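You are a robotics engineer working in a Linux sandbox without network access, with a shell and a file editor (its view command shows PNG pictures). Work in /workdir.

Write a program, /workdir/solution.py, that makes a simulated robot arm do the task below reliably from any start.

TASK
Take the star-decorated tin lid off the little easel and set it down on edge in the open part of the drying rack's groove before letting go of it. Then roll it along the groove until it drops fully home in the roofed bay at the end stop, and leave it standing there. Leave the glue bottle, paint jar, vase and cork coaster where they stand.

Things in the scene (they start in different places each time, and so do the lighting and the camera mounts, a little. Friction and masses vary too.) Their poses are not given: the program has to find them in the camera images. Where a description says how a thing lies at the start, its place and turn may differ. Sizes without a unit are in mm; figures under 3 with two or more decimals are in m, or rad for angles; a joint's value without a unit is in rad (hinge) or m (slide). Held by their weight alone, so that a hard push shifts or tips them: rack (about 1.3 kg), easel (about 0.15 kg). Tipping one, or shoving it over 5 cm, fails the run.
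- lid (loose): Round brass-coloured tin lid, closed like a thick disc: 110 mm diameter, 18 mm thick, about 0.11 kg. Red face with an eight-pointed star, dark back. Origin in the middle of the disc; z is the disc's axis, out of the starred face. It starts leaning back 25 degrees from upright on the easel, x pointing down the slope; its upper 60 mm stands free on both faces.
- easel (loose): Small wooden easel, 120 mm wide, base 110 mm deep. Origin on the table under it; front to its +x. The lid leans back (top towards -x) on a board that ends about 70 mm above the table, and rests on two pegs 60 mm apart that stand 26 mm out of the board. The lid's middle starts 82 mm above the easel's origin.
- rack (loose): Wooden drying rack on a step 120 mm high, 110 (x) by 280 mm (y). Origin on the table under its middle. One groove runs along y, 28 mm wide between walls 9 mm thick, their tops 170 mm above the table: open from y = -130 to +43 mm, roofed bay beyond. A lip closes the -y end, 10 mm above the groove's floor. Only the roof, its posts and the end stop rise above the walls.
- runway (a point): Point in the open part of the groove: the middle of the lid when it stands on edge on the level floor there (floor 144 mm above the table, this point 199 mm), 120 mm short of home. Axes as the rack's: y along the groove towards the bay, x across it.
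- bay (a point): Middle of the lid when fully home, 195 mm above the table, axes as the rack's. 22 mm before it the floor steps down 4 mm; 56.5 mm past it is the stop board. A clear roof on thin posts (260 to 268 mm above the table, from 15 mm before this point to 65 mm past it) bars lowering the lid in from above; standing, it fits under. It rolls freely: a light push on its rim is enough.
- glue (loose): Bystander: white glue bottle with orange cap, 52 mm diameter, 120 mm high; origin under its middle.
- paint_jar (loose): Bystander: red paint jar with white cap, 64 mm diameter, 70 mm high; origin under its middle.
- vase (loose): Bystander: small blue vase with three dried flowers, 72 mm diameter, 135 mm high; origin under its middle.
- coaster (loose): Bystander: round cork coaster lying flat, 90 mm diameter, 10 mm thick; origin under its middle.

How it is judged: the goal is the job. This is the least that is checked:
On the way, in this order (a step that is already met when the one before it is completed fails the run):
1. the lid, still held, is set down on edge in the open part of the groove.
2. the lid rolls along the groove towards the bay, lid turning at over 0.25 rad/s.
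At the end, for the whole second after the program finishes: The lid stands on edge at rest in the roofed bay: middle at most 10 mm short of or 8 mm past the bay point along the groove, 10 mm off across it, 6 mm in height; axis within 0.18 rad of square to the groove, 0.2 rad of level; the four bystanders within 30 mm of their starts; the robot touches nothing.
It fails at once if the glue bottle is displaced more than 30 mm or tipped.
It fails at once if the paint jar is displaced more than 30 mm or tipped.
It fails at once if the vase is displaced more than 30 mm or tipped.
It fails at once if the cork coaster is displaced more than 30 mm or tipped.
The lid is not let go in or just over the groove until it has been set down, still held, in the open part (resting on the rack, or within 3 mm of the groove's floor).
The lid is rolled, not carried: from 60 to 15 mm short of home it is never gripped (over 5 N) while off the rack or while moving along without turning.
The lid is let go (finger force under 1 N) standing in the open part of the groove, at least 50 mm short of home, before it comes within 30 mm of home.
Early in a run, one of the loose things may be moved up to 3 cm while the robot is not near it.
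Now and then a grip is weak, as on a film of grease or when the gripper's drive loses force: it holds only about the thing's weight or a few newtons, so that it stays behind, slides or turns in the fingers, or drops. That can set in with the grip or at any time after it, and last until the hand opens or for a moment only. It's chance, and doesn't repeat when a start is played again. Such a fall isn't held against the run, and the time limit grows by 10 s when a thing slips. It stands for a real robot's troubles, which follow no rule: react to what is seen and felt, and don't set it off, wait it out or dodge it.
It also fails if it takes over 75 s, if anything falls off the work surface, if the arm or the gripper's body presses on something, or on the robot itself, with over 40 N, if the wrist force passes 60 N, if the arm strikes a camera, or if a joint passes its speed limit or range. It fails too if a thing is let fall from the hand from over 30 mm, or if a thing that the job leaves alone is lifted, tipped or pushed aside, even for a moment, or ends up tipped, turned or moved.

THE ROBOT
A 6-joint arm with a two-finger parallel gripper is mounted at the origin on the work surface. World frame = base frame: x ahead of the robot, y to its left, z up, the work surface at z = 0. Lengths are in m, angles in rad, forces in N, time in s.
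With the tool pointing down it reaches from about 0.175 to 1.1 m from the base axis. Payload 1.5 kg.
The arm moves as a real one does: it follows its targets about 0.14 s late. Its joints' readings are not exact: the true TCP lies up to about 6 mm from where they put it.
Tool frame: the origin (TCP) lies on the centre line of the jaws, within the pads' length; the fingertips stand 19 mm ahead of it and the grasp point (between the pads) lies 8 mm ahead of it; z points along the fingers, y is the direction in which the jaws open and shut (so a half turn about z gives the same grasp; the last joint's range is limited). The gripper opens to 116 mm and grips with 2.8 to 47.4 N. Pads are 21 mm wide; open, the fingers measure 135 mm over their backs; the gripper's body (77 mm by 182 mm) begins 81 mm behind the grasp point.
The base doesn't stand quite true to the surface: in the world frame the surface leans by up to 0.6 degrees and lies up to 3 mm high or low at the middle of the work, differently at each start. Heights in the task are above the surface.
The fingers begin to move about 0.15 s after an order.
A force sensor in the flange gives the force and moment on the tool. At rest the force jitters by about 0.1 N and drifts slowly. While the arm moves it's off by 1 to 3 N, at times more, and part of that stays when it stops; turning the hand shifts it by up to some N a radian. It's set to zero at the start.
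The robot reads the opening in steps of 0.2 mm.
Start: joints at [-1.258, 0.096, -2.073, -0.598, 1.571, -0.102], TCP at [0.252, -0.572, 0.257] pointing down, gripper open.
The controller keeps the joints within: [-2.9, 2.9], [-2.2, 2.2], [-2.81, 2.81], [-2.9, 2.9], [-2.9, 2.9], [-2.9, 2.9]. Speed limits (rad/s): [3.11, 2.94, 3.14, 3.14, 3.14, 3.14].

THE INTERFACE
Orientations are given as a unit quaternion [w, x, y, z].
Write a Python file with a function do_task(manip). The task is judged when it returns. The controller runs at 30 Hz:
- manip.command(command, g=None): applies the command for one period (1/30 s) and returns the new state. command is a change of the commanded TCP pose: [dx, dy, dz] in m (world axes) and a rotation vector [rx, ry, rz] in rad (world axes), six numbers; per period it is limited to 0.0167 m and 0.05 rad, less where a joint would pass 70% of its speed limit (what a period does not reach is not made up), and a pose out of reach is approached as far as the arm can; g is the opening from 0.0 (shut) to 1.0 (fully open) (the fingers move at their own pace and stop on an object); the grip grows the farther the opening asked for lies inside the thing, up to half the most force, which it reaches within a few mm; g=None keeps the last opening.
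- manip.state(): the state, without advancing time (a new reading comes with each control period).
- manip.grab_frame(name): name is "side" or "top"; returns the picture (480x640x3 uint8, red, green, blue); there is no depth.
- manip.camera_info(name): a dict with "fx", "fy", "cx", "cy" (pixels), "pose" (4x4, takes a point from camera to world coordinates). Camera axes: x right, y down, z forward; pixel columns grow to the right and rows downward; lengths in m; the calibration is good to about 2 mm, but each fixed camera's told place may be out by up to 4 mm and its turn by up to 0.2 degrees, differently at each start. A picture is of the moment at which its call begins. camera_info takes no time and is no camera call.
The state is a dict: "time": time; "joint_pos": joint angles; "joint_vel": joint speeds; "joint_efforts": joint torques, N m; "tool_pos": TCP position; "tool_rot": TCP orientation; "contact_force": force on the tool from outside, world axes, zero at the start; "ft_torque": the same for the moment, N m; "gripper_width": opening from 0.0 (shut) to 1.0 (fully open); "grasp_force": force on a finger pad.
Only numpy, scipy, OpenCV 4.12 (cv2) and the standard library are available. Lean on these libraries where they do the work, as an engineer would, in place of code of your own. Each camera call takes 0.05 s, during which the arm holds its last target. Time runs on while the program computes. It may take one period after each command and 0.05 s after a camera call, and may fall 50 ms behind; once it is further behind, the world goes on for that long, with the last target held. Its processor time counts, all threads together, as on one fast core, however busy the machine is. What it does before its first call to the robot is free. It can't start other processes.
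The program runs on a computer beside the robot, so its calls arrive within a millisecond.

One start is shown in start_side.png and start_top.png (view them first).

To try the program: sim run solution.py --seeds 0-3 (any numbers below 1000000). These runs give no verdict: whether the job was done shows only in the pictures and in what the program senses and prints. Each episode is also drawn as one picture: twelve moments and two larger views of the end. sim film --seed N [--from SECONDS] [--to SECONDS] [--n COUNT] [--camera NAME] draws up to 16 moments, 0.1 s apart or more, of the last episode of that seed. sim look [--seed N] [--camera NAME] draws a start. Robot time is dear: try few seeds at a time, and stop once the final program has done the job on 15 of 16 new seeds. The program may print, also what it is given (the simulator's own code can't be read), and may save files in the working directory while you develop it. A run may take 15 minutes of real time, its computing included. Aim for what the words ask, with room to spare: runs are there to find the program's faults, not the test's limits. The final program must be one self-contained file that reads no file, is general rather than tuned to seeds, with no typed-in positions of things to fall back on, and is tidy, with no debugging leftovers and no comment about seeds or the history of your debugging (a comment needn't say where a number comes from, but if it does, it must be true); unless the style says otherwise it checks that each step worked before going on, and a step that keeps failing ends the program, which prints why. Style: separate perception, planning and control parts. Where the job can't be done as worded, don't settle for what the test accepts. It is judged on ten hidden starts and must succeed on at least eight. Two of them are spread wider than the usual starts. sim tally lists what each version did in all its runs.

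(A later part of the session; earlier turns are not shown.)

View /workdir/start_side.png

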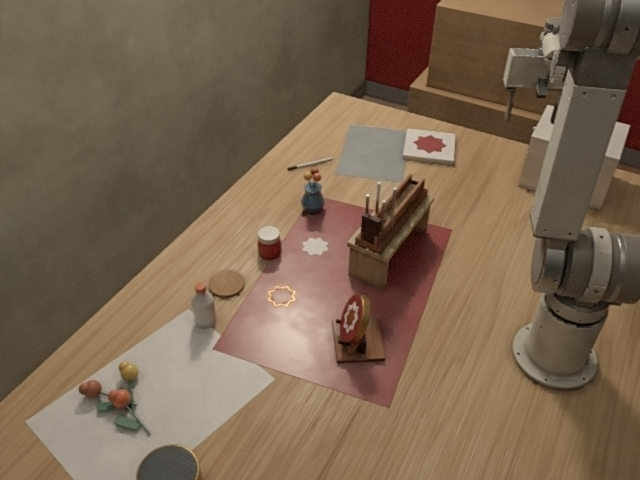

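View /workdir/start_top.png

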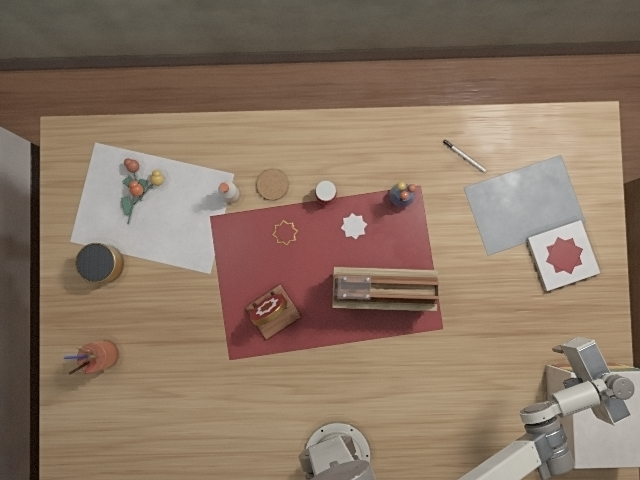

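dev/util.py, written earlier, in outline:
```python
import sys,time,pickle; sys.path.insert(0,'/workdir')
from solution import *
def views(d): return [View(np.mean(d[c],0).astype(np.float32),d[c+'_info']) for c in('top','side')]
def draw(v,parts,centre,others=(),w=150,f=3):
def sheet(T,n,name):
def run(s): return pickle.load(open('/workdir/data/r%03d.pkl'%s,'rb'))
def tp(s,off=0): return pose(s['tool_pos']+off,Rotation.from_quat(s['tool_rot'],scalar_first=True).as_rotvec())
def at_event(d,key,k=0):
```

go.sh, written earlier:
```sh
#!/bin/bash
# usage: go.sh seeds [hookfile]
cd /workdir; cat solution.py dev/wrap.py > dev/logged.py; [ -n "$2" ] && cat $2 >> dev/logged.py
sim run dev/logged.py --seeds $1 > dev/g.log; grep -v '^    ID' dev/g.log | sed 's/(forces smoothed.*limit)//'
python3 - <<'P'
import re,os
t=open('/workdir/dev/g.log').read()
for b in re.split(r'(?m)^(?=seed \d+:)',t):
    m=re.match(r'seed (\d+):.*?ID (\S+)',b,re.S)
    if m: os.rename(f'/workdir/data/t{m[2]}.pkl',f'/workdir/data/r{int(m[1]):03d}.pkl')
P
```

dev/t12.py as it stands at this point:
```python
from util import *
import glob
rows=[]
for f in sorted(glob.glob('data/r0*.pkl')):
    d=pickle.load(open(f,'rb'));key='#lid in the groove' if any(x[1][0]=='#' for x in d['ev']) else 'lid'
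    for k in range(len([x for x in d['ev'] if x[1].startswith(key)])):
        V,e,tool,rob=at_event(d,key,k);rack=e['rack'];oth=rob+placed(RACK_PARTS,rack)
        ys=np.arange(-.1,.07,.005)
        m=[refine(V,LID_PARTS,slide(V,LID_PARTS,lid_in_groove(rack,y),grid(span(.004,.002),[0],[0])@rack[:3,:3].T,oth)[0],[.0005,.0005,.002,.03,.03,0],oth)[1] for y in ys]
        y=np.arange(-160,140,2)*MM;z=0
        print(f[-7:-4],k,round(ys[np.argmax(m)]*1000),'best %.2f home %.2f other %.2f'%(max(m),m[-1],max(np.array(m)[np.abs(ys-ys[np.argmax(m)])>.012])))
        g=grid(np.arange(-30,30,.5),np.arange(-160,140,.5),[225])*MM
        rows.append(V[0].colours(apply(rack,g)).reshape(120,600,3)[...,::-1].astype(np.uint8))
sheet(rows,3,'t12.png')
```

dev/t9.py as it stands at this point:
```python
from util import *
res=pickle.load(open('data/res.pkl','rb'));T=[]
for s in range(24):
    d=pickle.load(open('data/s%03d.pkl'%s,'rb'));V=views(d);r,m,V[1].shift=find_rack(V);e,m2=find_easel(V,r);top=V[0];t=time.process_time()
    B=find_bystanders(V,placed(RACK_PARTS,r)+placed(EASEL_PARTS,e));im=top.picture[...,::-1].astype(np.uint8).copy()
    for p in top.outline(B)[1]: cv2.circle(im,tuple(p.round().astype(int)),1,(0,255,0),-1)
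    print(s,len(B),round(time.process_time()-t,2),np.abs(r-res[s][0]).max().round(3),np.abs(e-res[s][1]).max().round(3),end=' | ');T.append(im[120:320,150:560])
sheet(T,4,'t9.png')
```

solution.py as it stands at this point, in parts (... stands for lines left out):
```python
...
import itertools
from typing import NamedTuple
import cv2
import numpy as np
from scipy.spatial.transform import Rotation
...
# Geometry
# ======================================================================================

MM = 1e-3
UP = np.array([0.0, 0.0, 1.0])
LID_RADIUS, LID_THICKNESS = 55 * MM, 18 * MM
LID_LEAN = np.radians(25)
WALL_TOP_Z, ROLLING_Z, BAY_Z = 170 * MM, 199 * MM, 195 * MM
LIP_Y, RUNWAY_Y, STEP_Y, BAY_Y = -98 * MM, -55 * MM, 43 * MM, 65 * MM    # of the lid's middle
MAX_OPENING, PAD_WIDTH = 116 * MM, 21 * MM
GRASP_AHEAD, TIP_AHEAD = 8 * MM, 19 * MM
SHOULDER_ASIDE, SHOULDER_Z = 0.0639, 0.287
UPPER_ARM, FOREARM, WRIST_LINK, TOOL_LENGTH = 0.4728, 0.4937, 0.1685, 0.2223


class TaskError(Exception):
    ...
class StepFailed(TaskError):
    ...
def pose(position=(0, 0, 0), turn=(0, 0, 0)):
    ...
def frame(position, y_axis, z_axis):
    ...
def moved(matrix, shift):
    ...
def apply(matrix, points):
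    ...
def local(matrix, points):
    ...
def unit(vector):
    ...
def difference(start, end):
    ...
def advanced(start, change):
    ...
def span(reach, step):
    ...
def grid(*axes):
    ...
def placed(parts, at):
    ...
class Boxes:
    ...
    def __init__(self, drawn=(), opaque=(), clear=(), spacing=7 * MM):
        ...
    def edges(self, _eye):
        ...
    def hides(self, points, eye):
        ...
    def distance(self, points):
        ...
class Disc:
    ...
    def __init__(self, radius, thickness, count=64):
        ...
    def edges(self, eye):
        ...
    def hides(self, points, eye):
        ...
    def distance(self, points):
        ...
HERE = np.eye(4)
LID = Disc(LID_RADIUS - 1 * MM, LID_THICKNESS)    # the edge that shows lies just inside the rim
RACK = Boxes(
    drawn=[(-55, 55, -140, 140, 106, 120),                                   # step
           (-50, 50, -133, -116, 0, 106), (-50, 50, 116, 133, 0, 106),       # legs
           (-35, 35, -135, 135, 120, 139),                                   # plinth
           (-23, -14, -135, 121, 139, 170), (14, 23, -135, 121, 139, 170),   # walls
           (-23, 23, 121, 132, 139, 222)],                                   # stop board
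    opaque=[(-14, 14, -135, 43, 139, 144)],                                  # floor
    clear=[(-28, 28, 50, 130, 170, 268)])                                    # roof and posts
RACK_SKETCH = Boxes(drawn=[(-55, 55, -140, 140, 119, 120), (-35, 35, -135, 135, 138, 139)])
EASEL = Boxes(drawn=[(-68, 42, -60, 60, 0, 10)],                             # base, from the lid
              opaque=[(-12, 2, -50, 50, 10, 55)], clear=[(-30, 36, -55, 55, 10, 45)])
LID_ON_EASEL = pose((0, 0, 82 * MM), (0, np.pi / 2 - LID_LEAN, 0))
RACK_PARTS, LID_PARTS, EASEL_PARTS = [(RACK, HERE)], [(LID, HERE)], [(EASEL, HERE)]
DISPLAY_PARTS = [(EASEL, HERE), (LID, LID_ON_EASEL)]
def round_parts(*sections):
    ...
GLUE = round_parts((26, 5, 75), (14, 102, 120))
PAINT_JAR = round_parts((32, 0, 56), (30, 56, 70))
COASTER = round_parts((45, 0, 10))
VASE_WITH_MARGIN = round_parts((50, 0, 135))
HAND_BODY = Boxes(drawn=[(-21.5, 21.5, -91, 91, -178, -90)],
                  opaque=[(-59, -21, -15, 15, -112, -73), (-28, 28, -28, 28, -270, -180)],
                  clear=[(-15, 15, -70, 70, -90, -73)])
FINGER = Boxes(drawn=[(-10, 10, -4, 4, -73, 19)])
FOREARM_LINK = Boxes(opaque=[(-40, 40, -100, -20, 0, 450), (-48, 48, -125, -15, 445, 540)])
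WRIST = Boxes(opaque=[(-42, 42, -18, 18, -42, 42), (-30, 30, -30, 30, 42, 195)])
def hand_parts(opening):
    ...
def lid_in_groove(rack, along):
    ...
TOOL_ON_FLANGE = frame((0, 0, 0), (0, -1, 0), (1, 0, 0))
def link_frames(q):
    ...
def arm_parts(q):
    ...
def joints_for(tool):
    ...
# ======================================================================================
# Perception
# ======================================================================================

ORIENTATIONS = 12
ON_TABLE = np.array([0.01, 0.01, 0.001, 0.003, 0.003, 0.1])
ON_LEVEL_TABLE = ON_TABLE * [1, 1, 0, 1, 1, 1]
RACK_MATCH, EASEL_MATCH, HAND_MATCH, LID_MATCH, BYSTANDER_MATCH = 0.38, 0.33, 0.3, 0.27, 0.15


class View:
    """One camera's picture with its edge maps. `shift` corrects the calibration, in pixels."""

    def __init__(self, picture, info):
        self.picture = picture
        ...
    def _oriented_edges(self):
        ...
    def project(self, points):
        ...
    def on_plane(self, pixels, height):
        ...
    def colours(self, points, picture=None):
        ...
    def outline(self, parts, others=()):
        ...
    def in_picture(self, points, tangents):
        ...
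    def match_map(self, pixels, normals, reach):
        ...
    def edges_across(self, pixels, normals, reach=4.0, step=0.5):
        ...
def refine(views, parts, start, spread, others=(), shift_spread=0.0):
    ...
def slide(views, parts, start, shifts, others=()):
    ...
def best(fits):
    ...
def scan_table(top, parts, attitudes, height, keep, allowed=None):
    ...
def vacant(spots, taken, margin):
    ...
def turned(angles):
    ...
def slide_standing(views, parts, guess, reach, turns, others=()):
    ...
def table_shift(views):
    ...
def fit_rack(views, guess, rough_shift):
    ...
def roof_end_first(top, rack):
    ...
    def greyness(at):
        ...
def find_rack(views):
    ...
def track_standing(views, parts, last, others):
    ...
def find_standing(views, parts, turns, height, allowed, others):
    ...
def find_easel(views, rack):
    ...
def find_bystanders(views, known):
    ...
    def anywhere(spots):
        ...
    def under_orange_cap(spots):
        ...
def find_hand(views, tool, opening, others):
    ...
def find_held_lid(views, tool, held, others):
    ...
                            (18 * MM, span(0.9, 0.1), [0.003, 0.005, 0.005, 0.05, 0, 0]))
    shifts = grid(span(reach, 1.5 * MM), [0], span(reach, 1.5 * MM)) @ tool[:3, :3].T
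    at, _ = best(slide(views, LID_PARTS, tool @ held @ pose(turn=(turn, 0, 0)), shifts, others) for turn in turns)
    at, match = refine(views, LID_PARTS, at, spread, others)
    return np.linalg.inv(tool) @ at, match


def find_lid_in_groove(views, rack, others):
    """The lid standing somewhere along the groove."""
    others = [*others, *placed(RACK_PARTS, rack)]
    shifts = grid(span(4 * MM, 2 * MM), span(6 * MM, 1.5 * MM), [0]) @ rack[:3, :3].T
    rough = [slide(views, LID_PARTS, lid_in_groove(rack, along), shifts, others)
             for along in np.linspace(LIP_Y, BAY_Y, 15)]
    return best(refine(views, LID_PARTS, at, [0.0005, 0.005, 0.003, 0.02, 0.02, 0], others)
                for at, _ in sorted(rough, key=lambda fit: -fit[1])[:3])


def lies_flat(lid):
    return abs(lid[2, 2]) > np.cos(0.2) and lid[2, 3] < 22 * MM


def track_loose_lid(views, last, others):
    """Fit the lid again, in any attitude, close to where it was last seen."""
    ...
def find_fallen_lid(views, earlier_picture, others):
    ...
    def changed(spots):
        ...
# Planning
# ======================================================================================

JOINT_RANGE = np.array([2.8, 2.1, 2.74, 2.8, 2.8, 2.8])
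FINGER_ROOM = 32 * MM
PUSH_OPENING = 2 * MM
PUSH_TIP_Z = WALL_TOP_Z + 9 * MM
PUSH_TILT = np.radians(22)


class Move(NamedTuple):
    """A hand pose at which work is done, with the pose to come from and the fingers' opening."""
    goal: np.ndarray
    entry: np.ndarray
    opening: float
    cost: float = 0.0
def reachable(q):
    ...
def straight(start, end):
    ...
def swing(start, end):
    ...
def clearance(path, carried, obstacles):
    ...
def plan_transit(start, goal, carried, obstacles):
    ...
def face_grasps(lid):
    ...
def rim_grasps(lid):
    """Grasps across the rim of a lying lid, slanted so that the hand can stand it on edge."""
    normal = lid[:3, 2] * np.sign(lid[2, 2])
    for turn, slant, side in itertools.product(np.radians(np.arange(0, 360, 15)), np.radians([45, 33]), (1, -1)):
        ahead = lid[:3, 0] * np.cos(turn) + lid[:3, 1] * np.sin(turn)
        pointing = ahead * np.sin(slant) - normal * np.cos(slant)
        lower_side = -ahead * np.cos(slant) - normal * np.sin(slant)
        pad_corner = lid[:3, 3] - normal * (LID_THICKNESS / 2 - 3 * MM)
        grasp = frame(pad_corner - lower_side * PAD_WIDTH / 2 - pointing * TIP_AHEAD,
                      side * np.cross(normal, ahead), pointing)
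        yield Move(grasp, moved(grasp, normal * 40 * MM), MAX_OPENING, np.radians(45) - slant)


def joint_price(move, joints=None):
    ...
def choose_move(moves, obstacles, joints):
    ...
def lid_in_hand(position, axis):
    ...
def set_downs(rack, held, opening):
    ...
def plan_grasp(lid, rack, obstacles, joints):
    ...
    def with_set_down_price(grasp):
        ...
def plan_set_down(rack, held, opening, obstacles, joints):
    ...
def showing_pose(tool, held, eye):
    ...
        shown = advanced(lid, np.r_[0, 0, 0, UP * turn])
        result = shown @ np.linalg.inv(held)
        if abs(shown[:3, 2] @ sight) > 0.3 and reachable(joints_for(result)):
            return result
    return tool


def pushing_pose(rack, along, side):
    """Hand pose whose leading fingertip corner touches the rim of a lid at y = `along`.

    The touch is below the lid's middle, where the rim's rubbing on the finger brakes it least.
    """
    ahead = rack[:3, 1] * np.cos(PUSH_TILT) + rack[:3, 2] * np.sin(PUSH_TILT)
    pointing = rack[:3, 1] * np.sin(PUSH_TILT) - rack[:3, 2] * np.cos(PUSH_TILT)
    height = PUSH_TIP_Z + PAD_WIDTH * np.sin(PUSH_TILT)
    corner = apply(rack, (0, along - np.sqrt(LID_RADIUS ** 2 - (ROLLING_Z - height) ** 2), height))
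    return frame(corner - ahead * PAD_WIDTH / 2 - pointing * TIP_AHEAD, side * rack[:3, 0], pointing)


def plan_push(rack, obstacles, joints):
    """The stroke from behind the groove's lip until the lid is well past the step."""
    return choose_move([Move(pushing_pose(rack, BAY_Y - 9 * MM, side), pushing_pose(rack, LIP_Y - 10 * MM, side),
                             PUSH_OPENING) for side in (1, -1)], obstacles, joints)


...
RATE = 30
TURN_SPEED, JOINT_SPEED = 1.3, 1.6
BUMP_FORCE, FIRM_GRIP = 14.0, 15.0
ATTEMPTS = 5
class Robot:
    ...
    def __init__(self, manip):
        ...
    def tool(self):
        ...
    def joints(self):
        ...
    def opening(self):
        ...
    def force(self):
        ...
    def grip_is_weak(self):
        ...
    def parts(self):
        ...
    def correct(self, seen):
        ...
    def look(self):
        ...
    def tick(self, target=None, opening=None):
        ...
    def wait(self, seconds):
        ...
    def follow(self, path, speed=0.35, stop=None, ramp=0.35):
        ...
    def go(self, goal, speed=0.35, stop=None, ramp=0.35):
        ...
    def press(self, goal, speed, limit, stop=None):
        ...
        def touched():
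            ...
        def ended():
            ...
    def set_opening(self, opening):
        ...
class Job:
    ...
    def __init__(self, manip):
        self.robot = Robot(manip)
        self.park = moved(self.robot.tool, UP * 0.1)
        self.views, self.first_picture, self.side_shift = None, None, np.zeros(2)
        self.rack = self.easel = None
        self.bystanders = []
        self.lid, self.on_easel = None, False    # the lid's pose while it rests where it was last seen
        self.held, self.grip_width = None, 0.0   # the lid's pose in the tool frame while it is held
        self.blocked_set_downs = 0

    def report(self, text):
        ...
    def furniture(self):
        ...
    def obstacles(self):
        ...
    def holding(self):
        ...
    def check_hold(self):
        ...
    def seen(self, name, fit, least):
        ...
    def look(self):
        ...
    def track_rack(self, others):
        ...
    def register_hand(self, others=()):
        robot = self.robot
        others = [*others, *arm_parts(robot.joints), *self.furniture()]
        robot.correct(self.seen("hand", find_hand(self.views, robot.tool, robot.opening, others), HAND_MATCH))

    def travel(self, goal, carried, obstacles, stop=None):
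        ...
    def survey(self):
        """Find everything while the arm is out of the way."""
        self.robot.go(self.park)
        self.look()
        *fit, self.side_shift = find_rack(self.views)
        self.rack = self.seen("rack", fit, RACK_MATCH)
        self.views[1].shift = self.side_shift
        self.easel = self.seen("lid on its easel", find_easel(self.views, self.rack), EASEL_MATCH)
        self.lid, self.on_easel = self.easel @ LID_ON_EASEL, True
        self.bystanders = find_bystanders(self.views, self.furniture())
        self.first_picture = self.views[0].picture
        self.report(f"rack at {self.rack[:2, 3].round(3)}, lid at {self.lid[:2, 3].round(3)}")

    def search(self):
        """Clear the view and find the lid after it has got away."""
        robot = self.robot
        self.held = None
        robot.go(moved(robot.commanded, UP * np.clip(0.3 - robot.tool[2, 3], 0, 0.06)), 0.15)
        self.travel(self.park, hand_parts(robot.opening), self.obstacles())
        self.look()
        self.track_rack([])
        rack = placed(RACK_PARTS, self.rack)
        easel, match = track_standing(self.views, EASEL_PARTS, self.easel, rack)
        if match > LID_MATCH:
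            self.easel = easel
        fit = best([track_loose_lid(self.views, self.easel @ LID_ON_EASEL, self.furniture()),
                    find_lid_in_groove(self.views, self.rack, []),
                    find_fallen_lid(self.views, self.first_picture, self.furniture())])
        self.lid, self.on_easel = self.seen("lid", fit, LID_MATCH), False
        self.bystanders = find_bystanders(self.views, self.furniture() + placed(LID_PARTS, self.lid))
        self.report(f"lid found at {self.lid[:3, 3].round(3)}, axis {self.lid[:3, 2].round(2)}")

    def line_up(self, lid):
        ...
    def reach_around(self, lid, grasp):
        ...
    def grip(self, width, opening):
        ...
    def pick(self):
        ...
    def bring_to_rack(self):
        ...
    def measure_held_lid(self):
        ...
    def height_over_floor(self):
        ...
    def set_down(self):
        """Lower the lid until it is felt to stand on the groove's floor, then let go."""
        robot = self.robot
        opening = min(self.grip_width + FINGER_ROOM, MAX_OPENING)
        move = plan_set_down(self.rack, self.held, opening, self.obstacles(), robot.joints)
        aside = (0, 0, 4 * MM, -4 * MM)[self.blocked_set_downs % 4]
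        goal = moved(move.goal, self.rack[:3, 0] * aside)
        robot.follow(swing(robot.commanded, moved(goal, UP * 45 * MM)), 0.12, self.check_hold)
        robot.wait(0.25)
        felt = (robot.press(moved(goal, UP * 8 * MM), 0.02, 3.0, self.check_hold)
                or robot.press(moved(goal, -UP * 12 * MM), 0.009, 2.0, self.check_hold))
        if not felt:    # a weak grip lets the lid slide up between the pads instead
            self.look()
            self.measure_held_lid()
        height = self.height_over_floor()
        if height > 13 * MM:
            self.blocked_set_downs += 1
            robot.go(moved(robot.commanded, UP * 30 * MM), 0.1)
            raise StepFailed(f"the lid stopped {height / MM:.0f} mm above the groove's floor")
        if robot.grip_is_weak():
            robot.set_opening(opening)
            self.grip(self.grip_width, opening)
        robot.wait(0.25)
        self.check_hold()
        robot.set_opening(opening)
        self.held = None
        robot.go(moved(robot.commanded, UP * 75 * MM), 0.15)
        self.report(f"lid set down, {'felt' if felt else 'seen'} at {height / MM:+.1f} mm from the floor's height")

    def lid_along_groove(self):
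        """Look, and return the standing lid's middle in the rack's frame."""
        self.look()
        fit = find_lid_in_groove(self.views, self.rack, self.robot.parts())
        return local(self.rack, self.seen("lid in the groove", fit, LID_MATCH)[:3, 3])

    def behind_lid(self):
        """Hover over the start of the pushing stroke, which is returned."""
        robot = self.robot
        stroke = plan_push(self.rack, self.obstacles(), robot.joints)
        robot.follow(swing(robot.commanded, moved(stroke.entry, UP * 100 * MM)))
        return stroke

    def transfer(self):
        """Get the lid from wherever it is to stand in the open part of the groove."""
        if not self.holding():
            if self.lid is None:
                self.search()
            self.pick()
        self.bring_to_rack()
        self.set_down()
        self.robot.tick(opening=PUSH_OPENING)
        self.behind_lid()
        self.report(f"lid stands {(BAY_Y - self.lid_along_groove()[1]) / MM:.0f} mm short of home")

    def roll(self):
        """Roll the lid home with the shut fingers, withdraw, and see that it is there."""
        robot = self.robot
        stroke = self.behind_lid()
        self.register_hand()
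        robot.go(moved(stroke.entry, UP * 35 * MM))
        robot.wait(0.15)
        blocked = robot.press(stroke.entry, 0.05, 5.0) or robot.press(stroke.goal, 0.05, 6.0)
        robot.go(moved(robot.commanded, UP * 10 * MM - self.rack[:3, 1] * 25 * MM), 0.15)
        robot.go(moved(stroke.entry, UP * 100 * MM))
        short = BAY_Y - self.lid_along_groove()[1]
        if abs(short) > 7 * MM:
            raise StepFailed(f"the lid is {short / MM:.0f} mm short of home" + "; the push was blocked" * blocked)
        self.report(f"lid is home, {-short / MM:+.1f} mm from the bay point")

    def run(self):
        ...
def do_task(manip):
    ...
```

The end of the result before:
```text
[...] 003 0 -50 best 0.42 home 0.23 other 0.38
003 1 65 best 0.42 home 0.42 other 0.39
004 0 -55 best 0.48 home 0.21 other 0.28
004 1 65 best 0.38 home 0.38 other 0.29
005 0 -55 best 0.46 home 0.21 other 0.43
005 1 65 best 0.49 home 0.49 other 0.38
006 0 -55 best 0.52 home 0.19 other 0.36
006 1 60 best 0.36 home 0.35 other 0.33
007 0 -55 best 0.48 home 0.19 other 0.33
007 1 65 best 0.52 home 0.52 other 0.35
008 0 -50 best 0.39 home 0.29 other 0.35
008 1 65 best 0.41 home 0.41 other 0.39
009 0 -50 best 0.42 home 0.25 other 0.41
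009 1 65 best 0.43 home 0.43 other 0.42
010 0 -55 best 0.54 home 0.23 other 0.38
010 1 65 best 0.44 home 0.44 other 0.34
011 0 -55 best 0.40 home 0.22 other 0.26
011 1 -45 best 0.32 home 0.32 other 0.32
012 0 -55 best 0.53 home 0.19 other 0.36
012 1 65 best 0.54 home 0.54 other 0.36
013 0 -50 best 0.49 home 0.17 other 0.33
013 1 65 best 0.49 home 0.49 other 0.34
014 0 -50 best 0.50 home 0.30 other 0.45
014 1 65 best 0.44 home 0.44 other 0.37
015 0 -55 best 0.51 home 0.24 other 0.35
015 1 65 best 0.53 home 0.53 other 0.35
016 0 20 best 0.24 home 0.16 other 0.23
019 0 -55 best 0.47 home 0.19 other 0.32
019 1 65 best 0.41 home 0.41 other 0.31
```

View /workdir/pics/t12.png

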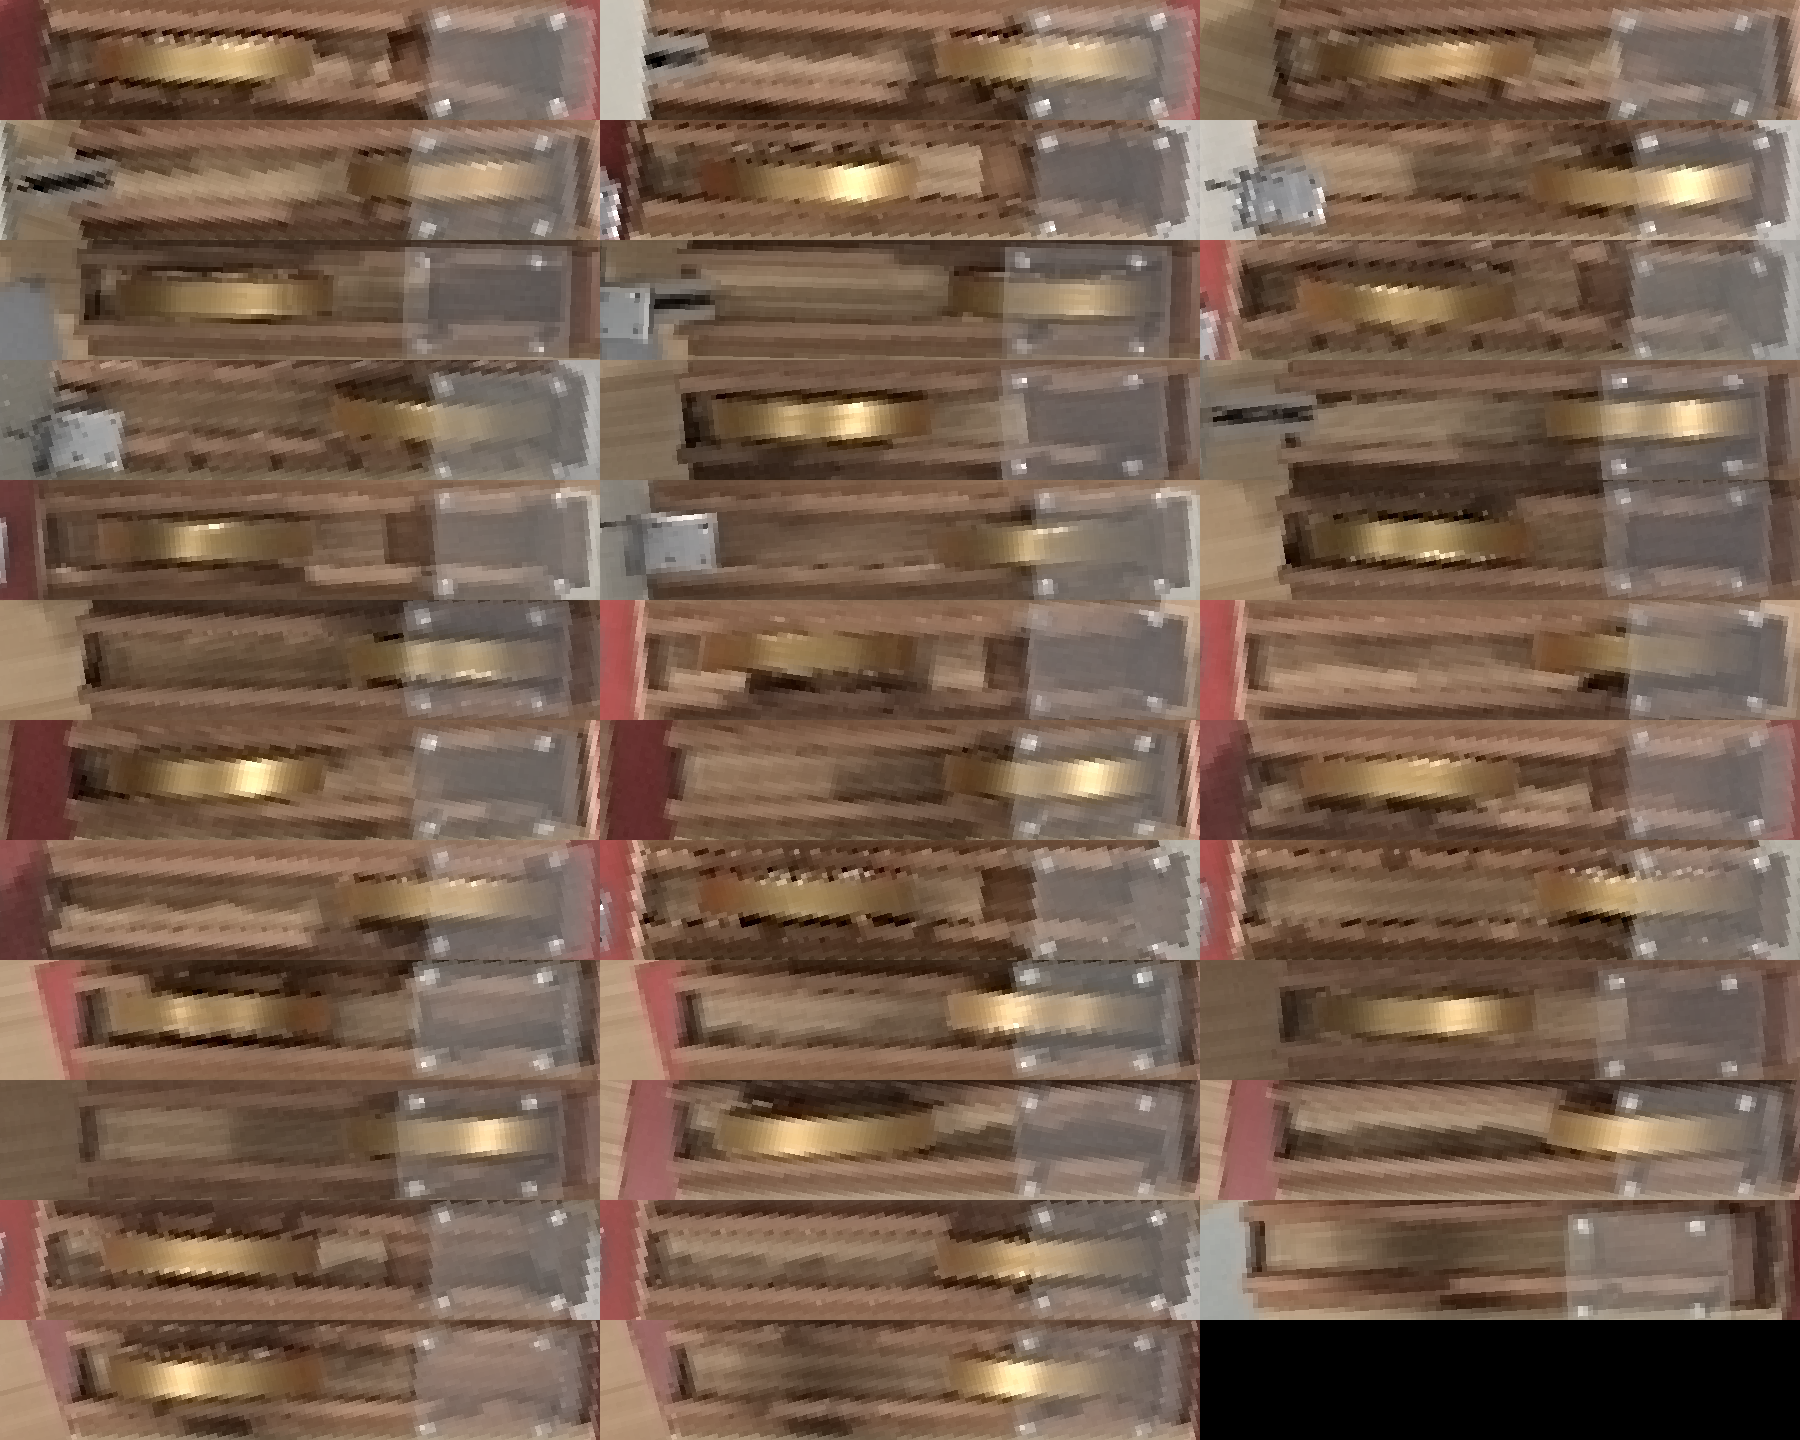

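```bash
cd /workdir; python3 - <<'E'
s=open('/workdir/solution.py').read()
def rep(a,b,new):
    global s
    i=s.index(a);j=s.index(b,i) if b else len(s);s=s[:i]+new+s[j:]
def sub(a,b):
    global s
    assert s.count(a)==1,a
    s=s.replace(a,b)
rep("def find_lid_in_groove","def lies_flat",'''def brassiness(top, rack, along):
    """How much yellower than the wood beside it the top view is over a lid at y = `along`."""
    across, ahead = grid(span(4 * MM, 2 * MM), span(54 * MM, 2 * MM)).T
    rim = np.column_stack([across, along + ahead, ROLLING_Z + np.sqrt(LID_RADIUS ** 2 - ahead ** 2)])
    _, green, blue = np.array([top.colours(apply(rack, rim + [aside, 0, 0])) for aside in (0, -0.019, 0.019)]).T
    middle, left, right = ((green - blue) / (green + 10)).mean(0)
    return middle - (left + right) / 2


def find_lid_in_groove(views, rack, others):
    """The lid standing in the groove: found by its brass rim, then fitted to its edges."""
    places = np.linspace(LIP_Y, BAY_Y, 83)
    brass = [brassiness(views[0], rack, along) for along in places]
    at = lid_in_groove(rack, places[np.argmax(brass)])
    if max(brass) < LEAST_BRASS:
        return at, 0.0
    others = [*others, *placed(RACK_PARTS, rack)]
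    shifts = grid(span(4 * MM, 1 * MM), span(8 * MM, 1 * MM), [0]) @ rack[:3, :3].T
    at, _ = slide(views, LID_PARTS, at, shifts, others)
    return refine(views, LID_PARTS, at, [0.0005, 0.002, 0.003, 0.03, 0.03, 0], others)


''')
sub("0.3, 0.27, 0.15\n","0.3, 0.25, 0.15\nLEAST_BRASS = 0.07\n")
sub('''            raise StepFailed(f"the lid is {short / MM:.0f} mm short of home" + "; the push was blocked" * blocked)''','''            raise StepFailed(f"the lid is {short / MM:.0f} mm short of home after {'a blocked' if blocked else 'the'} push")''')
sub("if abs(short) > 7 * MM:","if short > 10 * MM:")
sub("MAX_OPENING, np.radians(45) - slant)","MAX_OPENING, 1.5 - slant)")
sub("        robot.correct(self.seen(\"hand\", find_hand(self.views, robot.tool, robot.opening, others), HAND_MATCH))",
"        fit = find_hand(self.views, moved(robot.tool, -robot.offset), robot.opening, others)\n        robot.correct(self.seen(\"hand\", fit, HAND_MATCH))")
sub("(0, 0, 4 * MM, -4 * MM)[self.blocked_set_downs % 4]","(0, 3 * MM, -3 * MM, 6 * MM, -6 * MM)[self.wall_landings % 5]")
sub("self.blocked_set_downs = 0","self.wall_landings = 0")
sub("        if height > 13 * MM:\n            self.blocked_set_downs += 1\n","        if height > 10 * MM:\n            self.wall_landings += abs(height - GROOVE_DEPTH) < 8 * MM\n")
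sub("WALL_TOP_Z, ROLLING_Z, BAY_Z = 170 * MM, 199 * MM, 195 * MM\n","WALL_TOP_Z, GROOVE_DEPTH = 170 * MM, 26 * MM\nROLLING_Z, BAY_Z = 199 * MM, 195 * MM                                    # of the lid's middle\n")
open('/workdir/solution.py','w').write(s)
E
cat > dev/t12.py <<'E'
from util import *
import glob
for f in sorted(glob.glob('data/r0*.pkl')):
    d=pickle.load(open(f,'rb'));key='#lid in the groove' if any(x[1][0]=='#' for x in d['ev']) else 'lid'
    for k in range(len([x for x in d['ev'] if x[1].startswith(key)])):
        V,e,tool,rob=at_event(d,key,k);rack=e['rack'];ys=np.linspace(LIP_Y,BAY_Y,83);b=[brassiness(V[0],rack,y) for y in ys]
        L,m=find_lid_in_groove(V,rack,rob);print(f[-7:-4],k,'brass %.2f at %.0f'%(max(b),ys[np.argmax(b)]*1000),(local(rack,L[:3,3])*1000).round(1),round(m,2))
res=pickle.load(open('data/res.pkl','rb'))
print(np.round(sorted(max(brassiness(V[0],res[s][0],y) for y in ys) for s in range(64) for V in [views(pickle.load(open('data/s%03d.pkl'%s,'rb')))]),2))
E
OMP_NUM_THREADS=1 python3 dev/t12.py
```

```text
000 0 brass 0.07 at -54 [  0.  -54.3 199. ] 0.0
000 1 brass 0.10 at 57 [ -0.5  65.6 196.4] 0.44
001 0 brass 0.08 at -48 [  0.2 -51.1 198.8] 0.5
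001 1 brass 0.10 at 65 [ -2.6  65.9 194.9] 0.44
002 0 brass 0.06 at -56 [  0.  -56.3 199. ] 0.0
002 1 brass 0.09 at 61 [  4.6  64.9 195.8] 0.51
003 0 brass 0.09 at -48 [ -1.5 -52.7 198.8] 0.43
003 1 brass 0.11 at 65 [ -0.3  64.5 194.9] 0.41
004 0 brass 0.09 at -56 [ -0.4 -53.4 198.8] 0.48
004 1 brass 0.07 at 59 [ -0.8  67.4 195.7] 0.36
005 0 brass 0.11 at -48 [ 1.00e-01 -5.45e+01  1.99e+02] 0.46
005 1 brass 0.13 at 65 [ -0.3  63.5 194.9] 0.5
006 0 brass 0.09 at -52 [  0.3 -55.2 198.7] 0.52
006 1 brass 0.07 at 43 [ -0.   43.1 199. ] 0.0
007 0 brass 0.13 at -50 [  0.  -55.  198.7] 0.48
007 1 brass 0.13 at 63 [ -0.2  65.6 195.3] 0.51
008 0 brass 0.11 at -56 [ -3.6 -53.2 198.8] 0.39
008 1 brass 0.08 at 41 [ -3.2  40.3 199. ] 0.38
009 0 brass 0.07 at -50 [ -3.  -50.9 198.9] 0.41
009 1 brass 0.10 at 63 [ -4.   67.9 195.4] 0.43
010 0 brass 0.11 at -56 [ -0.8 -55.6 199.3] 0.54
010 1 brass 0.11 at 47 [ -0.2  58.1 197.9] 0.38
011 0 brass 0.05 at -56 [ -0.  -56.3 199. ] 0.0
011 1 brass 0.07 at 51 [ -0.   51.1 197.5] 0.0
012 0 brass 0.04 at -48 [ -0.  -48.3 199. ] 0.0
012 1 brass 0.04 at 61 [ -0.   61.  195.7] 0.0
013 0 brass 0.08 at -48 [ -1.4 -50.8 198.6] 0.48
013 1 brass 0.10 at 65 [ -1.4  64.7 194.8] 0.46
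014 0 brass 0.06 at -1 [  0.   -0.6 199. ] 0.0
014 1 brass 0.10 at 19 [1.000e-01 2.590e+01 1.989e+02] 0.32
015 0 brass 0.08 at -54 [ -2.6 -52.7 198.7] 0.48
015 1 brass 0.09 at 51 [ -0.6  65.2 197. ] 0.54
016 0 brass 0.02 at -94 [  0. -94. 199.] 0.0
019 0 brass 0.07 at -52 [ -0.  -52.3 199. ] 0.0
019 1 brass 0.07 at 61 [  0.   61.  195.7] 0.0
[-0.03 -0.02 -0.02 -0.02 -0.01 -0.01 -0.01 -0.01 -0.01 -0.01 -0.01 -0.01
 -0.01 -0.01 -0.   -0.   -0.   -0.    0.    0.    0.    0.    0.    0.01
  0.01  0.01  0.01  0.01  0.01  0.01  0.01  0.01  0.01  0.01  0.01  0.01
  0.01  0.01  0.01  0.01  0.01  0.02  0.02  0.02  0.02  0.02  0.02  0.03
  0.03  0.03  0.03  0.03  0.04  0.04  0.04  0.04  0.04  0.04  0.05  0.05
  0.05  0.05  0.06  0.07]
```

```bash
cd /workdir; cat > dev/t13.py <<'E'
from util import *
import glob
res=pickle.load(open('data/res.pkl','rb'));C=[]
for f in sorted(glob.glob('data/r0*.pkl')):
    s=int(f[-7:-4])
    if s==16: continue
    d=pickle.load(open(f,'rb'));key='#lid in the groove' if any(x[1][0]=='#' for x in d['ev']) else 'lid'
    V0=views(pickle.load(open('data/s%03d.pkl'%s,'rb')))
    for k in range(2):
        V,e,tool,rob=at_event(d,key,k);C.append((s,k,V[0],e['rack'],V0[0],res[s][0]))
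ys=np.linspace(LIP_Y,BAY_Y+.02,92)
def samp(top,rack,y,w):
    across, ahead = grid(span(4 * MM, 2 * MM), span(w * MM, 2 * MM)).T
    rim = np.column_stack([across, y + ahead, ROLLING_Z + np.sqrt(LID_RADIUS ** 2 - ahead ** 2)])
    return top.colours(apply(rack,rim))
for name,fn in dict(gb=lambda c:(c[:,1]-c[:,2])/(c[:,1]+10),gbabs=lambda c:(c[:,1]-c[:,2])/100,hue=lambda c:(1.5*c[:,1]-c[:,2]-.5*c[:,0])/(c[:,1]+10),rb=lambda c:(c[:,0]-c[:,2])/(c[:,0]+10)).items():
  for w in(54,):
    o=[]
    for s,k,t,r,t0,r0 in C:
        b=np.array([fn(samp(t,r,y,w)).mean()-fn(samp(t0,r0,y,w)).mean() for y in ys]);tr=[-.054,.065][k]
        o.append((ys[b.argmax()]*1000-tr*1000,b.max(),b[np.abs(ys-tr)>.11].max()))
    o=np.array(o);print(name,w,o[:,0].round().astype(int),'\n  peak',np.sort(o[:,1]).round(2)[[0,1,2,15]],'empty',np.sort(o[:,2]).round(2)[-3:])
E
OMP_NUM_THREADS=1 python3 dev/t13.py
```

```text
gb 54 [ -6  -8   6   0  -2  -8   6   2  -2  -8   4   0  -4 -14   6   4  -4 -18
   4  -4  -2  -4  -4 -16   6  -6   6   2  12  -8  -2 -14   2 -14] 
  peak [0.07 0.07 0.07 0.11] empty [0.02 0.02 0.02]
gbabs 54 [ -2  -2  32  12   2  -4  20  10  -8  -8  18   6  -4  -8  20   6 -12  -6
  22   8  -4  -8  -6  -6   2   2  28  16   8   2 -10  -8   0   4] 
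  peak [0.08 0.09 0.1  0.15] empty [0.   0.01 0.01]
hue 54 [ -4  -8   6   2   8  -8   6   2  -2  -8   8   2  -4 -14   6   2  -4 -16
   4   2  -2  -8  -2 -18   4  -2   8   2   8   6 -10 -12   2   0] 
  peak [0.06 0.07 0.07 0.08] empty [0.01 0.02 0.03]
rb 54 [ -6  -4   6   0 -40  -4   6   4  -4 -10   4  -4  -4 -10   6   4  -4 -18
 -14  -4  -2  -4  -4 -16   6 -14   6   0  12  -8  -2 -14   2 -77] 
  peak [0.05 0.05 0.06 0.1 ] empty [0.02 0.03 0.03]
```

```bash
cd /workdir; python3 - <<'E'
s=open('/workdir/solution.py').read()
def rep(a,b,new):
    global s
    i=s.index(a);j=s.index(b,i) if b else len(s);s=s[:i]+new+s[j:]
def sub(a,b):
    global s
    assert s.count(a)==1,a
    s=s.replace(a,b)
rep("def brassiness","def lies_flat",'''def groove_tint(top, rack):
    """How yellow the top view is where the lid's rim would show, for each place in the groove."""
    across, ahead = grid(span(4 * MM, 2 * MM), span(54 * MM, 2 * MM)).T
    rim = np.column_stack([across, ahead, ROLLING_Z + np.sqrt(LID_RADIUS ** 2 - ahead ** 2)])
    _, green, blue = np.array([top.colours(apply(rack, rim + [0, along, 0])) for along in GROOVE_PLACES]).T
    return ((green - blue) / (green + 10)).mean(0)


def find_lid_in_groove(views, rack, empty_tint, others, beyond=LIP_Y):
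    """The lid in the groove, past y = `beyond`: found by its brass rim, then fitted to its edges."""
    possible = GROOVE_PLACES >= min(beyond, BAY_Y - 3 * MM)
    brass = (groove_tint(views[0], rack) - empty_tint) * possible
    if brass.max() < LEAST_BRASS:
        return HERE, 0.0
    others = [*others, *placed(RACK_PARTS, rack)]
    shifts = grid(span(4 * MM, 1 * MM), [0], [0]) @ rack[:3, :3].T
    near = possible & (np.abs(GROOVE_PLACES - GROOVE_PLACES[brass.argmax()]) < 24 * MM)
    rough = [slide(views, LID_PARTS, lid_in_groove(rack, along), shifts, others)[0] for along in GROOVE_PLACES[near]]
    return best(refine(views, LID_PARTS, at, [0.0003, 0.0005, 0.003, 0.03, 0.03, 0], others) for at in rough)


''')
sub("LEAST_BRASS = 0.07\n","LEAST_BRASS = 0.035\nGROOVE_PLACES = np.linspace(LIP_Y, BAY_Y, 42)\n")
sub("self.views, self.first_picture, self.side_shift = None, None, np.zeros(2)","self.views, self.side_shift = None, np.zeros(2)\n        self.first_picture = self.empty_tint = None")
sub("        self.first_picture = self.views[0].picture\n","        self.first_picture, self.empty_tint = self.views[0].picture, groove_tint(self.views[0], self.rack)\n")
sub("find_lid_in_groove(self.views, self.rack, []),","find_lid_in_groove(self.views, self.rack, self.empty_tint, []),")
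rep("    def lid_along_groove","    def behind_lid",'''    def short_of_home(self, beyond=LIP_Y):
        """Look, and return how far the lid standing in the groove is from the bay point."""
        self.look()
        fit = find_lid_in_groove(self.views, self.rack, self.empty_tint, self.robot.parts(), beyond)
        return BAY_Y - local(self.rack, self.seen("lid in the groove", fit, LID_MATCH)[:3, 3])[1]

''')
sub("{(BAY_Y - self.lid_along_groove()[1]) / MM:.0f}","{self.short_of_home() / MM:.0f}")
sub("        short = BAY_Y - self.lid_along_groove()[1]\n","        short = self.short_of_home(LIP_Y if blocked else PUSH_END_Y)\n")
sub("pushing_pose(rack, BAY_Y - 9 * MM, side)","pushing_pose(rack, PUSH_END_Y, side)")
sub("PUSH_TILT = np.radians(22)\n","PUSH_TILT = np.radians(22)\nPUSH_END_Y = BAY_Y - 9 * MM\n")
open('/workdir/solution.py','w').write(s)
E
cat > dev/t12.py <<'E'
from util import *
import glob
res=pickle.load(open('data/res.pkl','rb'))
for f in sorted(glob.glob('data/r0*.pkl')):
    s=int(f[-7:-4]);d=pickle.load(open(f,'rb'));key='#lid in the groove' if any(x[1][0]=='#' for x in d['ev']) else 'lid'
    em=groove_tint(views(pickle.load(open('data/s%03d.pkl'%s,'rb')))[0],res[s][0]);print(s,end=' ')
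    for k in range(len([x for x in d['ev'] if x[1].startswith(key)])):
        V,e,tool,rob=at_event(d,key,k);rack=e['rack']
        for b in(LIP_Y,PUSH_END_Y):
            L,m=find_lid_in_groove(V,rack,em,rob,b);print('%6.1f %.2f'%(local(rack,L[:3,3])[1]*1000,m) if m else '   none    ',end=' | ')
    print()
E
OMP_NUM_THREADS=1 python3 dev/t12.py
```

```text
0  -58.2 0.50 |    none     |   65.1 0.43 |   65.1 0.43 | 
1  -50.5 0.49 |    none     |   65.3 0.44 |   65.3 0.44 | 
2  -54.2 0.48 |    none     |   64.9 0.51 |   64.9 0.51 | 
3  -50.7 0.42 |    none     |   64.9 0.42 |   64.9 0.42 | 
4  -53.9 0.48 |    none     |   65.1 0.39 |   65.1 0.39 | 
5  -50.4 0.47 |    none     |   64.8 0.49 |   64.8 0.49 | 
6  -54.3 0.51 |    none     |   65.5 0.35 |   65.5 0.35 | 
7  -54.4 0.48 |    none     |   64.9 0.52 |   64.9 0.52 | 
8  -50.7 0.39 |    none     |   64.9 0.41 |   64.9 0.41 | 
9  -50.2 0.42 |    none     |   65.1 0.43 |   65.1 0.43 | 
10  -54.7 0.53 |    none     |   65.0 0.44 |   65.0 0.44 | 
11  -54.1 0.39 |    none     |   65.4 0.32 |   65.4 0.32 | 
12  -54.4 0.54 |    none     |   65.3 0.54 |   65.3 0.54 | 
13  -50.3 0.48 |    none     |   65.0 0.49 |   65.0 0.49 | 
14  -50.4 0.50 |    none     |   65.3 0.43 |   65.3 0.43 | 
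15  -53.9 0.50 |    none     |   65.1 0.52 |   65.1 0.52 | 
16  -78.1 0.24 |    none     | 
19  -54.2 0.47 |    none     |   65.5 0.42 |   65.5 0.42 |
```

```bash
cd /workdir; python3 - <<'E'
s=open('/workdir/solution.py').read()
def sub(a,b):
    global s
    assert s.count(a)==1,a
    s=s.replace(a,b)
sub("moved(robot.commanded, UP * 75 * MM), 0.15)","moved(robot.commanded, UP * 90 * MM), 0.15)")
sub("        robot.follow(swing(robot.commanded, moved(stroke.entry, UP * 100 * MM)))\n","""        self.travel(moved(stroke.entry, UP * 100 * MM), hand_parts(robot.opening),
                    self.obstacles() + placed(LID_PARTS, lid_in_groove(self.rack, RUNWAY_Y)))
""")
open('/workdir/solution.py','w').write(s)
E
cat > dev/t14.py <<'E'
from util import *
from multiprocessing import Pool
q0=np.array([-1.258,0.096,-2.073,-0.598,1.571,-0.102]);park=moved(link_frames(q0)[2],UP*.1)
def one(i):
    R=np.random.default_rng(i)
    while 1:
        sg=R.choice([-1,1]);r=pose((R.uniform(.34,.72),sg*R.uniform(.04,.38),0),UP*R.uniform(-.55,.55));e=pose((R.uniform(.35,.72),-sg*R.uniform(.03,.38),0),UP*R.uniform(-1.15,1.15))
        if RACK.distance(local(r,apply(e,EASEL.bulk)*[1,1,0]+UP*.11)).min()>.03:break
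    ob=placed(RACK_PARTS,r)+placed(EASEL_PARTS,e);L=e@LID_ON_EASEL;st='grasp'
    try:
        g=plan_grasp(L,r,ob,q0);st='t1';P=plan_transit(park,moved(g.entry,UP*.03),hand_parts(g.opening),ob+placed(LID_PARTS,L))
        held=lid_in_hand(local(g.goal,L[:3,3]),L[:3,2]@g.goal[:3,:3]);st='down';m=plan_set_down(r,held,.05,ob,joints_for(g.entry))
        st='t2';sp=showing_pose(m.entry,held,np.array([.076,1.05,1.127]));P=plan_transit(g.entry,sp,hand_parts(.018)+[(LID,held),(LID,moved(held,held[:3,1]*.02))],ob)
        st='push';p=plan_push(r,ob,joints_for(m.entry));st='t3';P=plan_transit(moved(m.goal,UP*.09),moved(p.entry,UP*.1),hand_parts(.05),ob+placed(LID_PARTS,lid_in_groove(r,RUNWAY_Y)))
        return None
    except StepFailed as x:
        y=lambda a:round(np.arctan2(a[1,0],a[0,0]),2);return f"{st} rack {r[:2,3].round(2)} {y(r)} easel {e[:2,3].round(2)} {y(e)}"
def two(s):
    d=run(s);V,e,tool,rob=at_event(d,'#lid on its easel',1);E=e['fit'][0];o=[]
    for a in np.arange(6)*1.05:
        F,m=track_standing(V,DISPLAY_PARTS,moved(E,[.031*np.cos(a),.031*np.sin(a),0])@pose(turn=UP*.08),rob+placed(RACK_PARTS,e['rack']));o.append(np.linalg.norm((F-E)[:3,3])*1000)
    return s,np.round(o,1)
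if __name__=='__main__':
    o=[x for x in Pool(4).map(one,range(400)) if x];print(len(o));print('\n'.join(sorted(o)))
    for x in Pool(4).map(two,[7,8,9,10,11,12,13,14,15,19]):print(x)
E
OMP_NUM_THREADS=1 python3 dev/t14.py
```

```text
12
push rack [0.34 0.07] -0.47 easel [ 0.44 -0.29] 0.99
push rack [0.34 0.12] -0.42 easel [ 0.61 -0.14] 0.17
push rack [0.36 0.25] -0.21 easel [ 0.48 -0.12] 0.89
push rack [0.37 0.06] -0.44 easel [ 0.68 -0.15] 0.77
push rack [0.38 0.14] -0.33 easel [ 0.68 -0.2 ] -0.82
push rack [0.39 0.09] -0.54 easel [ 0.43 -0.32] 1.05
push rack [0.4  0.28] -0.3 easel [ 0.7  -0.27] -0.15
push rack [0.42 0.31] -0.4 easel [ 0.58 -0.22] -0.57
push rack [0.42 0.32] -0.39 easel [ 0.54 -0.08] 0.43
push rack [0.43 0.37] -0.5 easel [ 0.47 -0.35] -0.58
push rack [0.44 0.25] -0.43 easel [ 0.64 -0.25] -0.56
push rack [0.44 0.28] -0.41 easel [ 0.37 -0.22] -0.04
(7, array([1.6, 0.5, 2.8, 2.9, 0.5, 0.5]))
(8, array([0.2, 0.2, 1.3, 1.3, 0.4, 0.3]))
(9, array([0.7, 1.6, 0.7, 0.7, 0.5, 1.5]))
(10, array([0.3, 0.3, 1.6, 0.4, 0.3, 1.6]))
(11, array([2.1, 1.6, 1.6, 0.6, 0.6, 0.6]))
(12, array([1.6, 1.6, 0.7, 1.5, 0.7, 1.5]))
(13, array([1.6, 1.6, 2.8, 1.7, 1.7, 1.7]))
(14, array([0.9, 1. , 2. , 0.2, 0.1, 0.2]))
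(15, array([1.3, 2.6, 2.7, 0.5, 2.8, 2.9]))
(19, array([1. , 0.2, 0.2, 1. , 1.1, 1.2]))
```

```bash
cd /workdir; python3 - <<'E'
s=open('/workdir/solution.py').read()
def rep(a,b,new):
    global s
    i=s.index(a);j=s.index(b,i) if b else len(s);s=s[:i]+new+s[j:]
def sub(a,b):
    global s
    assert s.count(a)==1,a
    s=s.replace(a,b)
sub("PUSH_TILT = np.radians(22)","PUSH_TILTS = np.radians([22, 14, 6])")
sub("def pushing_pose(rack, along, side)","def pushing_pose(rack, along, side, tilt)")
s=s.replace("(PUSH_TILT)","(tilt)")
rep("    return choose_move([Move(pushing_pose","# =====",'''    strokes = [Move(pushing_pose(rack, PUSH_END_Y, side, tilt), pushing_pose(rack, LIP_Y - 10 * MM, side, tilt),
                    PUSH_OPENING, 3 * (PUSH_TILTS[0] - tilt)) for side in (1, -1) for tilt in PUSH_TILTS]
    return choose_move(strokes, obstacles, joints)


''')
open('/workdir/solution.py','w').write(s)
E
OMP_NUM_THREADS=1 python3 dev/t14.py | head -8
cp dev/hook_drop.py dev/h.py; cat >> dev/h.py <<'E'
K={(0.465,-0.069):('t',1.3,.5,19.5),(0.527,0.18):('d',.045,.5,19.5),(0.423,0.154):('t',2.9,.5,19.5),(0.419,0.243):('d',.07,.25,19.5)}
E
dev/go.sh 16,17,18,20 dev/h.py
```

```text
4
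push rack [0.34 0.07] -0.47 easel [ 0.44 -0.29] 0.99
push rack [0.34 0.12] -0.42 easel [ 0.61 -0.14] 0.17
push rack [0.37 0.06] -0.44 easel [ 0.68 -0.15] 0.77
push rack [0.39 0.09] -0.54 easel [ 0.43 -0.32] 1.05
(7, array([1.6, 0.5, 2.8, 2.9, 0.5, 0.5]))
(8, array([0.2, 0.2, 1.3, 1.3, 0.4, 0.3]))
(9, array([0.7, 1.6, 0.7, 0.7, 0.5, 1.5]))
seed 16: ran (37.45 s, 1.92 s of it while the program computed)
  peaks : {'wrist_N': 11.61, 'joint_speed': 0.35}
  printed:
      1.1 s  rack at [ 0.602 -0.302], lid at [0.424 0.246]
    mode ('d', 0.07, 0.25, 19.5)
      9.6 s  lid picked up
    slack at 14.7 [ 0.595 -0.363  0.317]
     16.3 s  transfer: the lid stopped 45 mm above the groove's floor
     21.1 s  transfer: the lid stopped 11 mm above the groove's floor
     26.1 s  transfer: the lid stopped 14 mm above the groove's floor
     31.1 s  transfer: the lid stopped 14 mm above the groove's floor
     36.1 s  transfer: the lid stopped 13 mm above the groove's floor
     36.1 s  giving up: transfer failed 5 times
    rack 0.51 lid_on_its_easel 0.43 rack 0.50 lid_on_its_easel 0.41 hand 0.42 rack 0.49 hand 0.46 lid_in_the_hand 0.36 rack 0.50 hand 0.47 lid_in_the_hand 0.39 rack 0.50 hand 0.53 lid_in_the_hand 0.40 rack 0.50 hand 0.50 lid_in_the_hand 0.40 rack 0.50 hand 0.51 lid_in_the_hand 0.39
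seed 17: ran (33.15 s, 1.78 s of it while the program computed)
  peaks : {'wrist_N': 8.36, 'joint_speed': 0.49}
  printed:
      1.1 s  rack at [0.472 0.216], lid at [ 0.465 -0.069]
    mode ('t', 1.3, 0.5, 19.5)
      8.8 s  lid picked up
    slack at 9.0 [ 0.427 -0.092  0.174]
     14.8 s  transfer: the lid stopped 21 mm above the groove's floor
     23.0 s  lid set down, felt at -3.3 mm from the floor's height
     24.3 s  lid stands 115 mm short of home
     31.8 s  lid is home, +0.2 mm from the bay point
    rack 0.59 lid_on_its_easel 0.56 rack 0.58 lid_on_its_easel 0.53 hand 0.64 rack 0.53 hand 0.57 lid_in_the_hand 0.35 rack 0.54 hand 0.57 lid_in_the_hand 0.35 lid_in_the_groove 0.49 hand 0.65 lid_in_the_groove 0.54
seed 18: ran (34.72 s, 1.88 s of it while the program computed)
  peaks : {'wrist_N': 10.12, 'joint_speed': 0.38}
  printed:
      1.1 s  rack at [ 0.533 -0.094], lid at [0.526 0.18 ]
    mode ('d', 0.045, 0.5, 19.5)
     10.4 s  lid picked up
    slack at 15.2 [ 0.52  -0.116  0.275]
     16.6 s  transfer: the lid stopped 30 mm above the groove's floor
     24.5 s  lid set down, felt at -2.6 mm from the floor's height
     25.8 s  lid stands 119 mm short of home
     33.3 s  lid is home, +0.1 mm from the bay point
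    rack 0.55 lid_on_its_easel 0.57 rack 0.58 lid_on_its_easel 0.56 hand 0.54 rack 0.51 hand 0.49 lid_in_the_hand 0.38 rack 0.50 hand 0.52 lid_in_the_hand 0.36 lid_in_the_groove 0.45 hand 0.52 lid_in_the_groove 0.38
seed 20: ran (46.26 s, 7.69 s of it while the program computed)
  peaks : {'wrist_N': 2.91, 'joint_speed': 0.36}
  printed:
      1.1 s  rack at [ 0.546 -0.169], lid at [0.422 0.154]
    mode ('t', 2.9, 0.5, 19.5)
     11.3 s  lid picked up
    slack at 13.1 [0.432 0.102 0.468]
     13.9 s  transfer: the lid slipped out of the fingers
     16.8 s  lid found at [ 0.507 -0.115  0.082], axis [0.92 0.01 0.39]
     16.8 s  transfer: found no pose in which the hand has room
     18.3 s  lid found at [ 0.494 -0.097  0.269], axis [-1.   -0.02 -0.01]
     25.3 s  poor grip: 0.5 mm, 0.0 N
     26.8 s  poor grip: 0.5 mm, 0.0 N
     28.7 s  transfer: could not grip the lid
     31.1 s  lid found at [ 0.494 -0.097  0.269], axis [-1.   -0.02 -0.01]
     38.0 s  poor grip: 0.5 mm, 0.0 N
     39.5 s  poor grip: 0.5 mm, 0.0 N
     41.3 s  transfer: could not grip the lid
     43.8 s  lid found at [ 0.506 -0.117  0.084], axis [0.92 0.01 0.39]
     43.8 s  transfer: found no pose in which the hand has room
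     43.8 s  giving up: transfer failed 5 times
    rack 0.57 lid_on_its_easel 0.52 rack 0.55 lid_on_its_easel 0.54 hand 0.64 rack 0.56 lid 0.46 rack 0.57 lid 0.43 lid 0.31 hand 0.54 rack 0.57 lid 0.41 lid 0.29 hand 0.55 rack 0.56 lid 0.44
seed 16 drawn, picture: /workdir/pics/film_115_16.png
seed 17 drawn, picture: /workdir/pics/film_115_17.png
seed 18 drawn, picture: /workdir/pics/film_115_18.png
seed 20 drawn, picture: /workdir/pics/film_115_20.png
4 run
```

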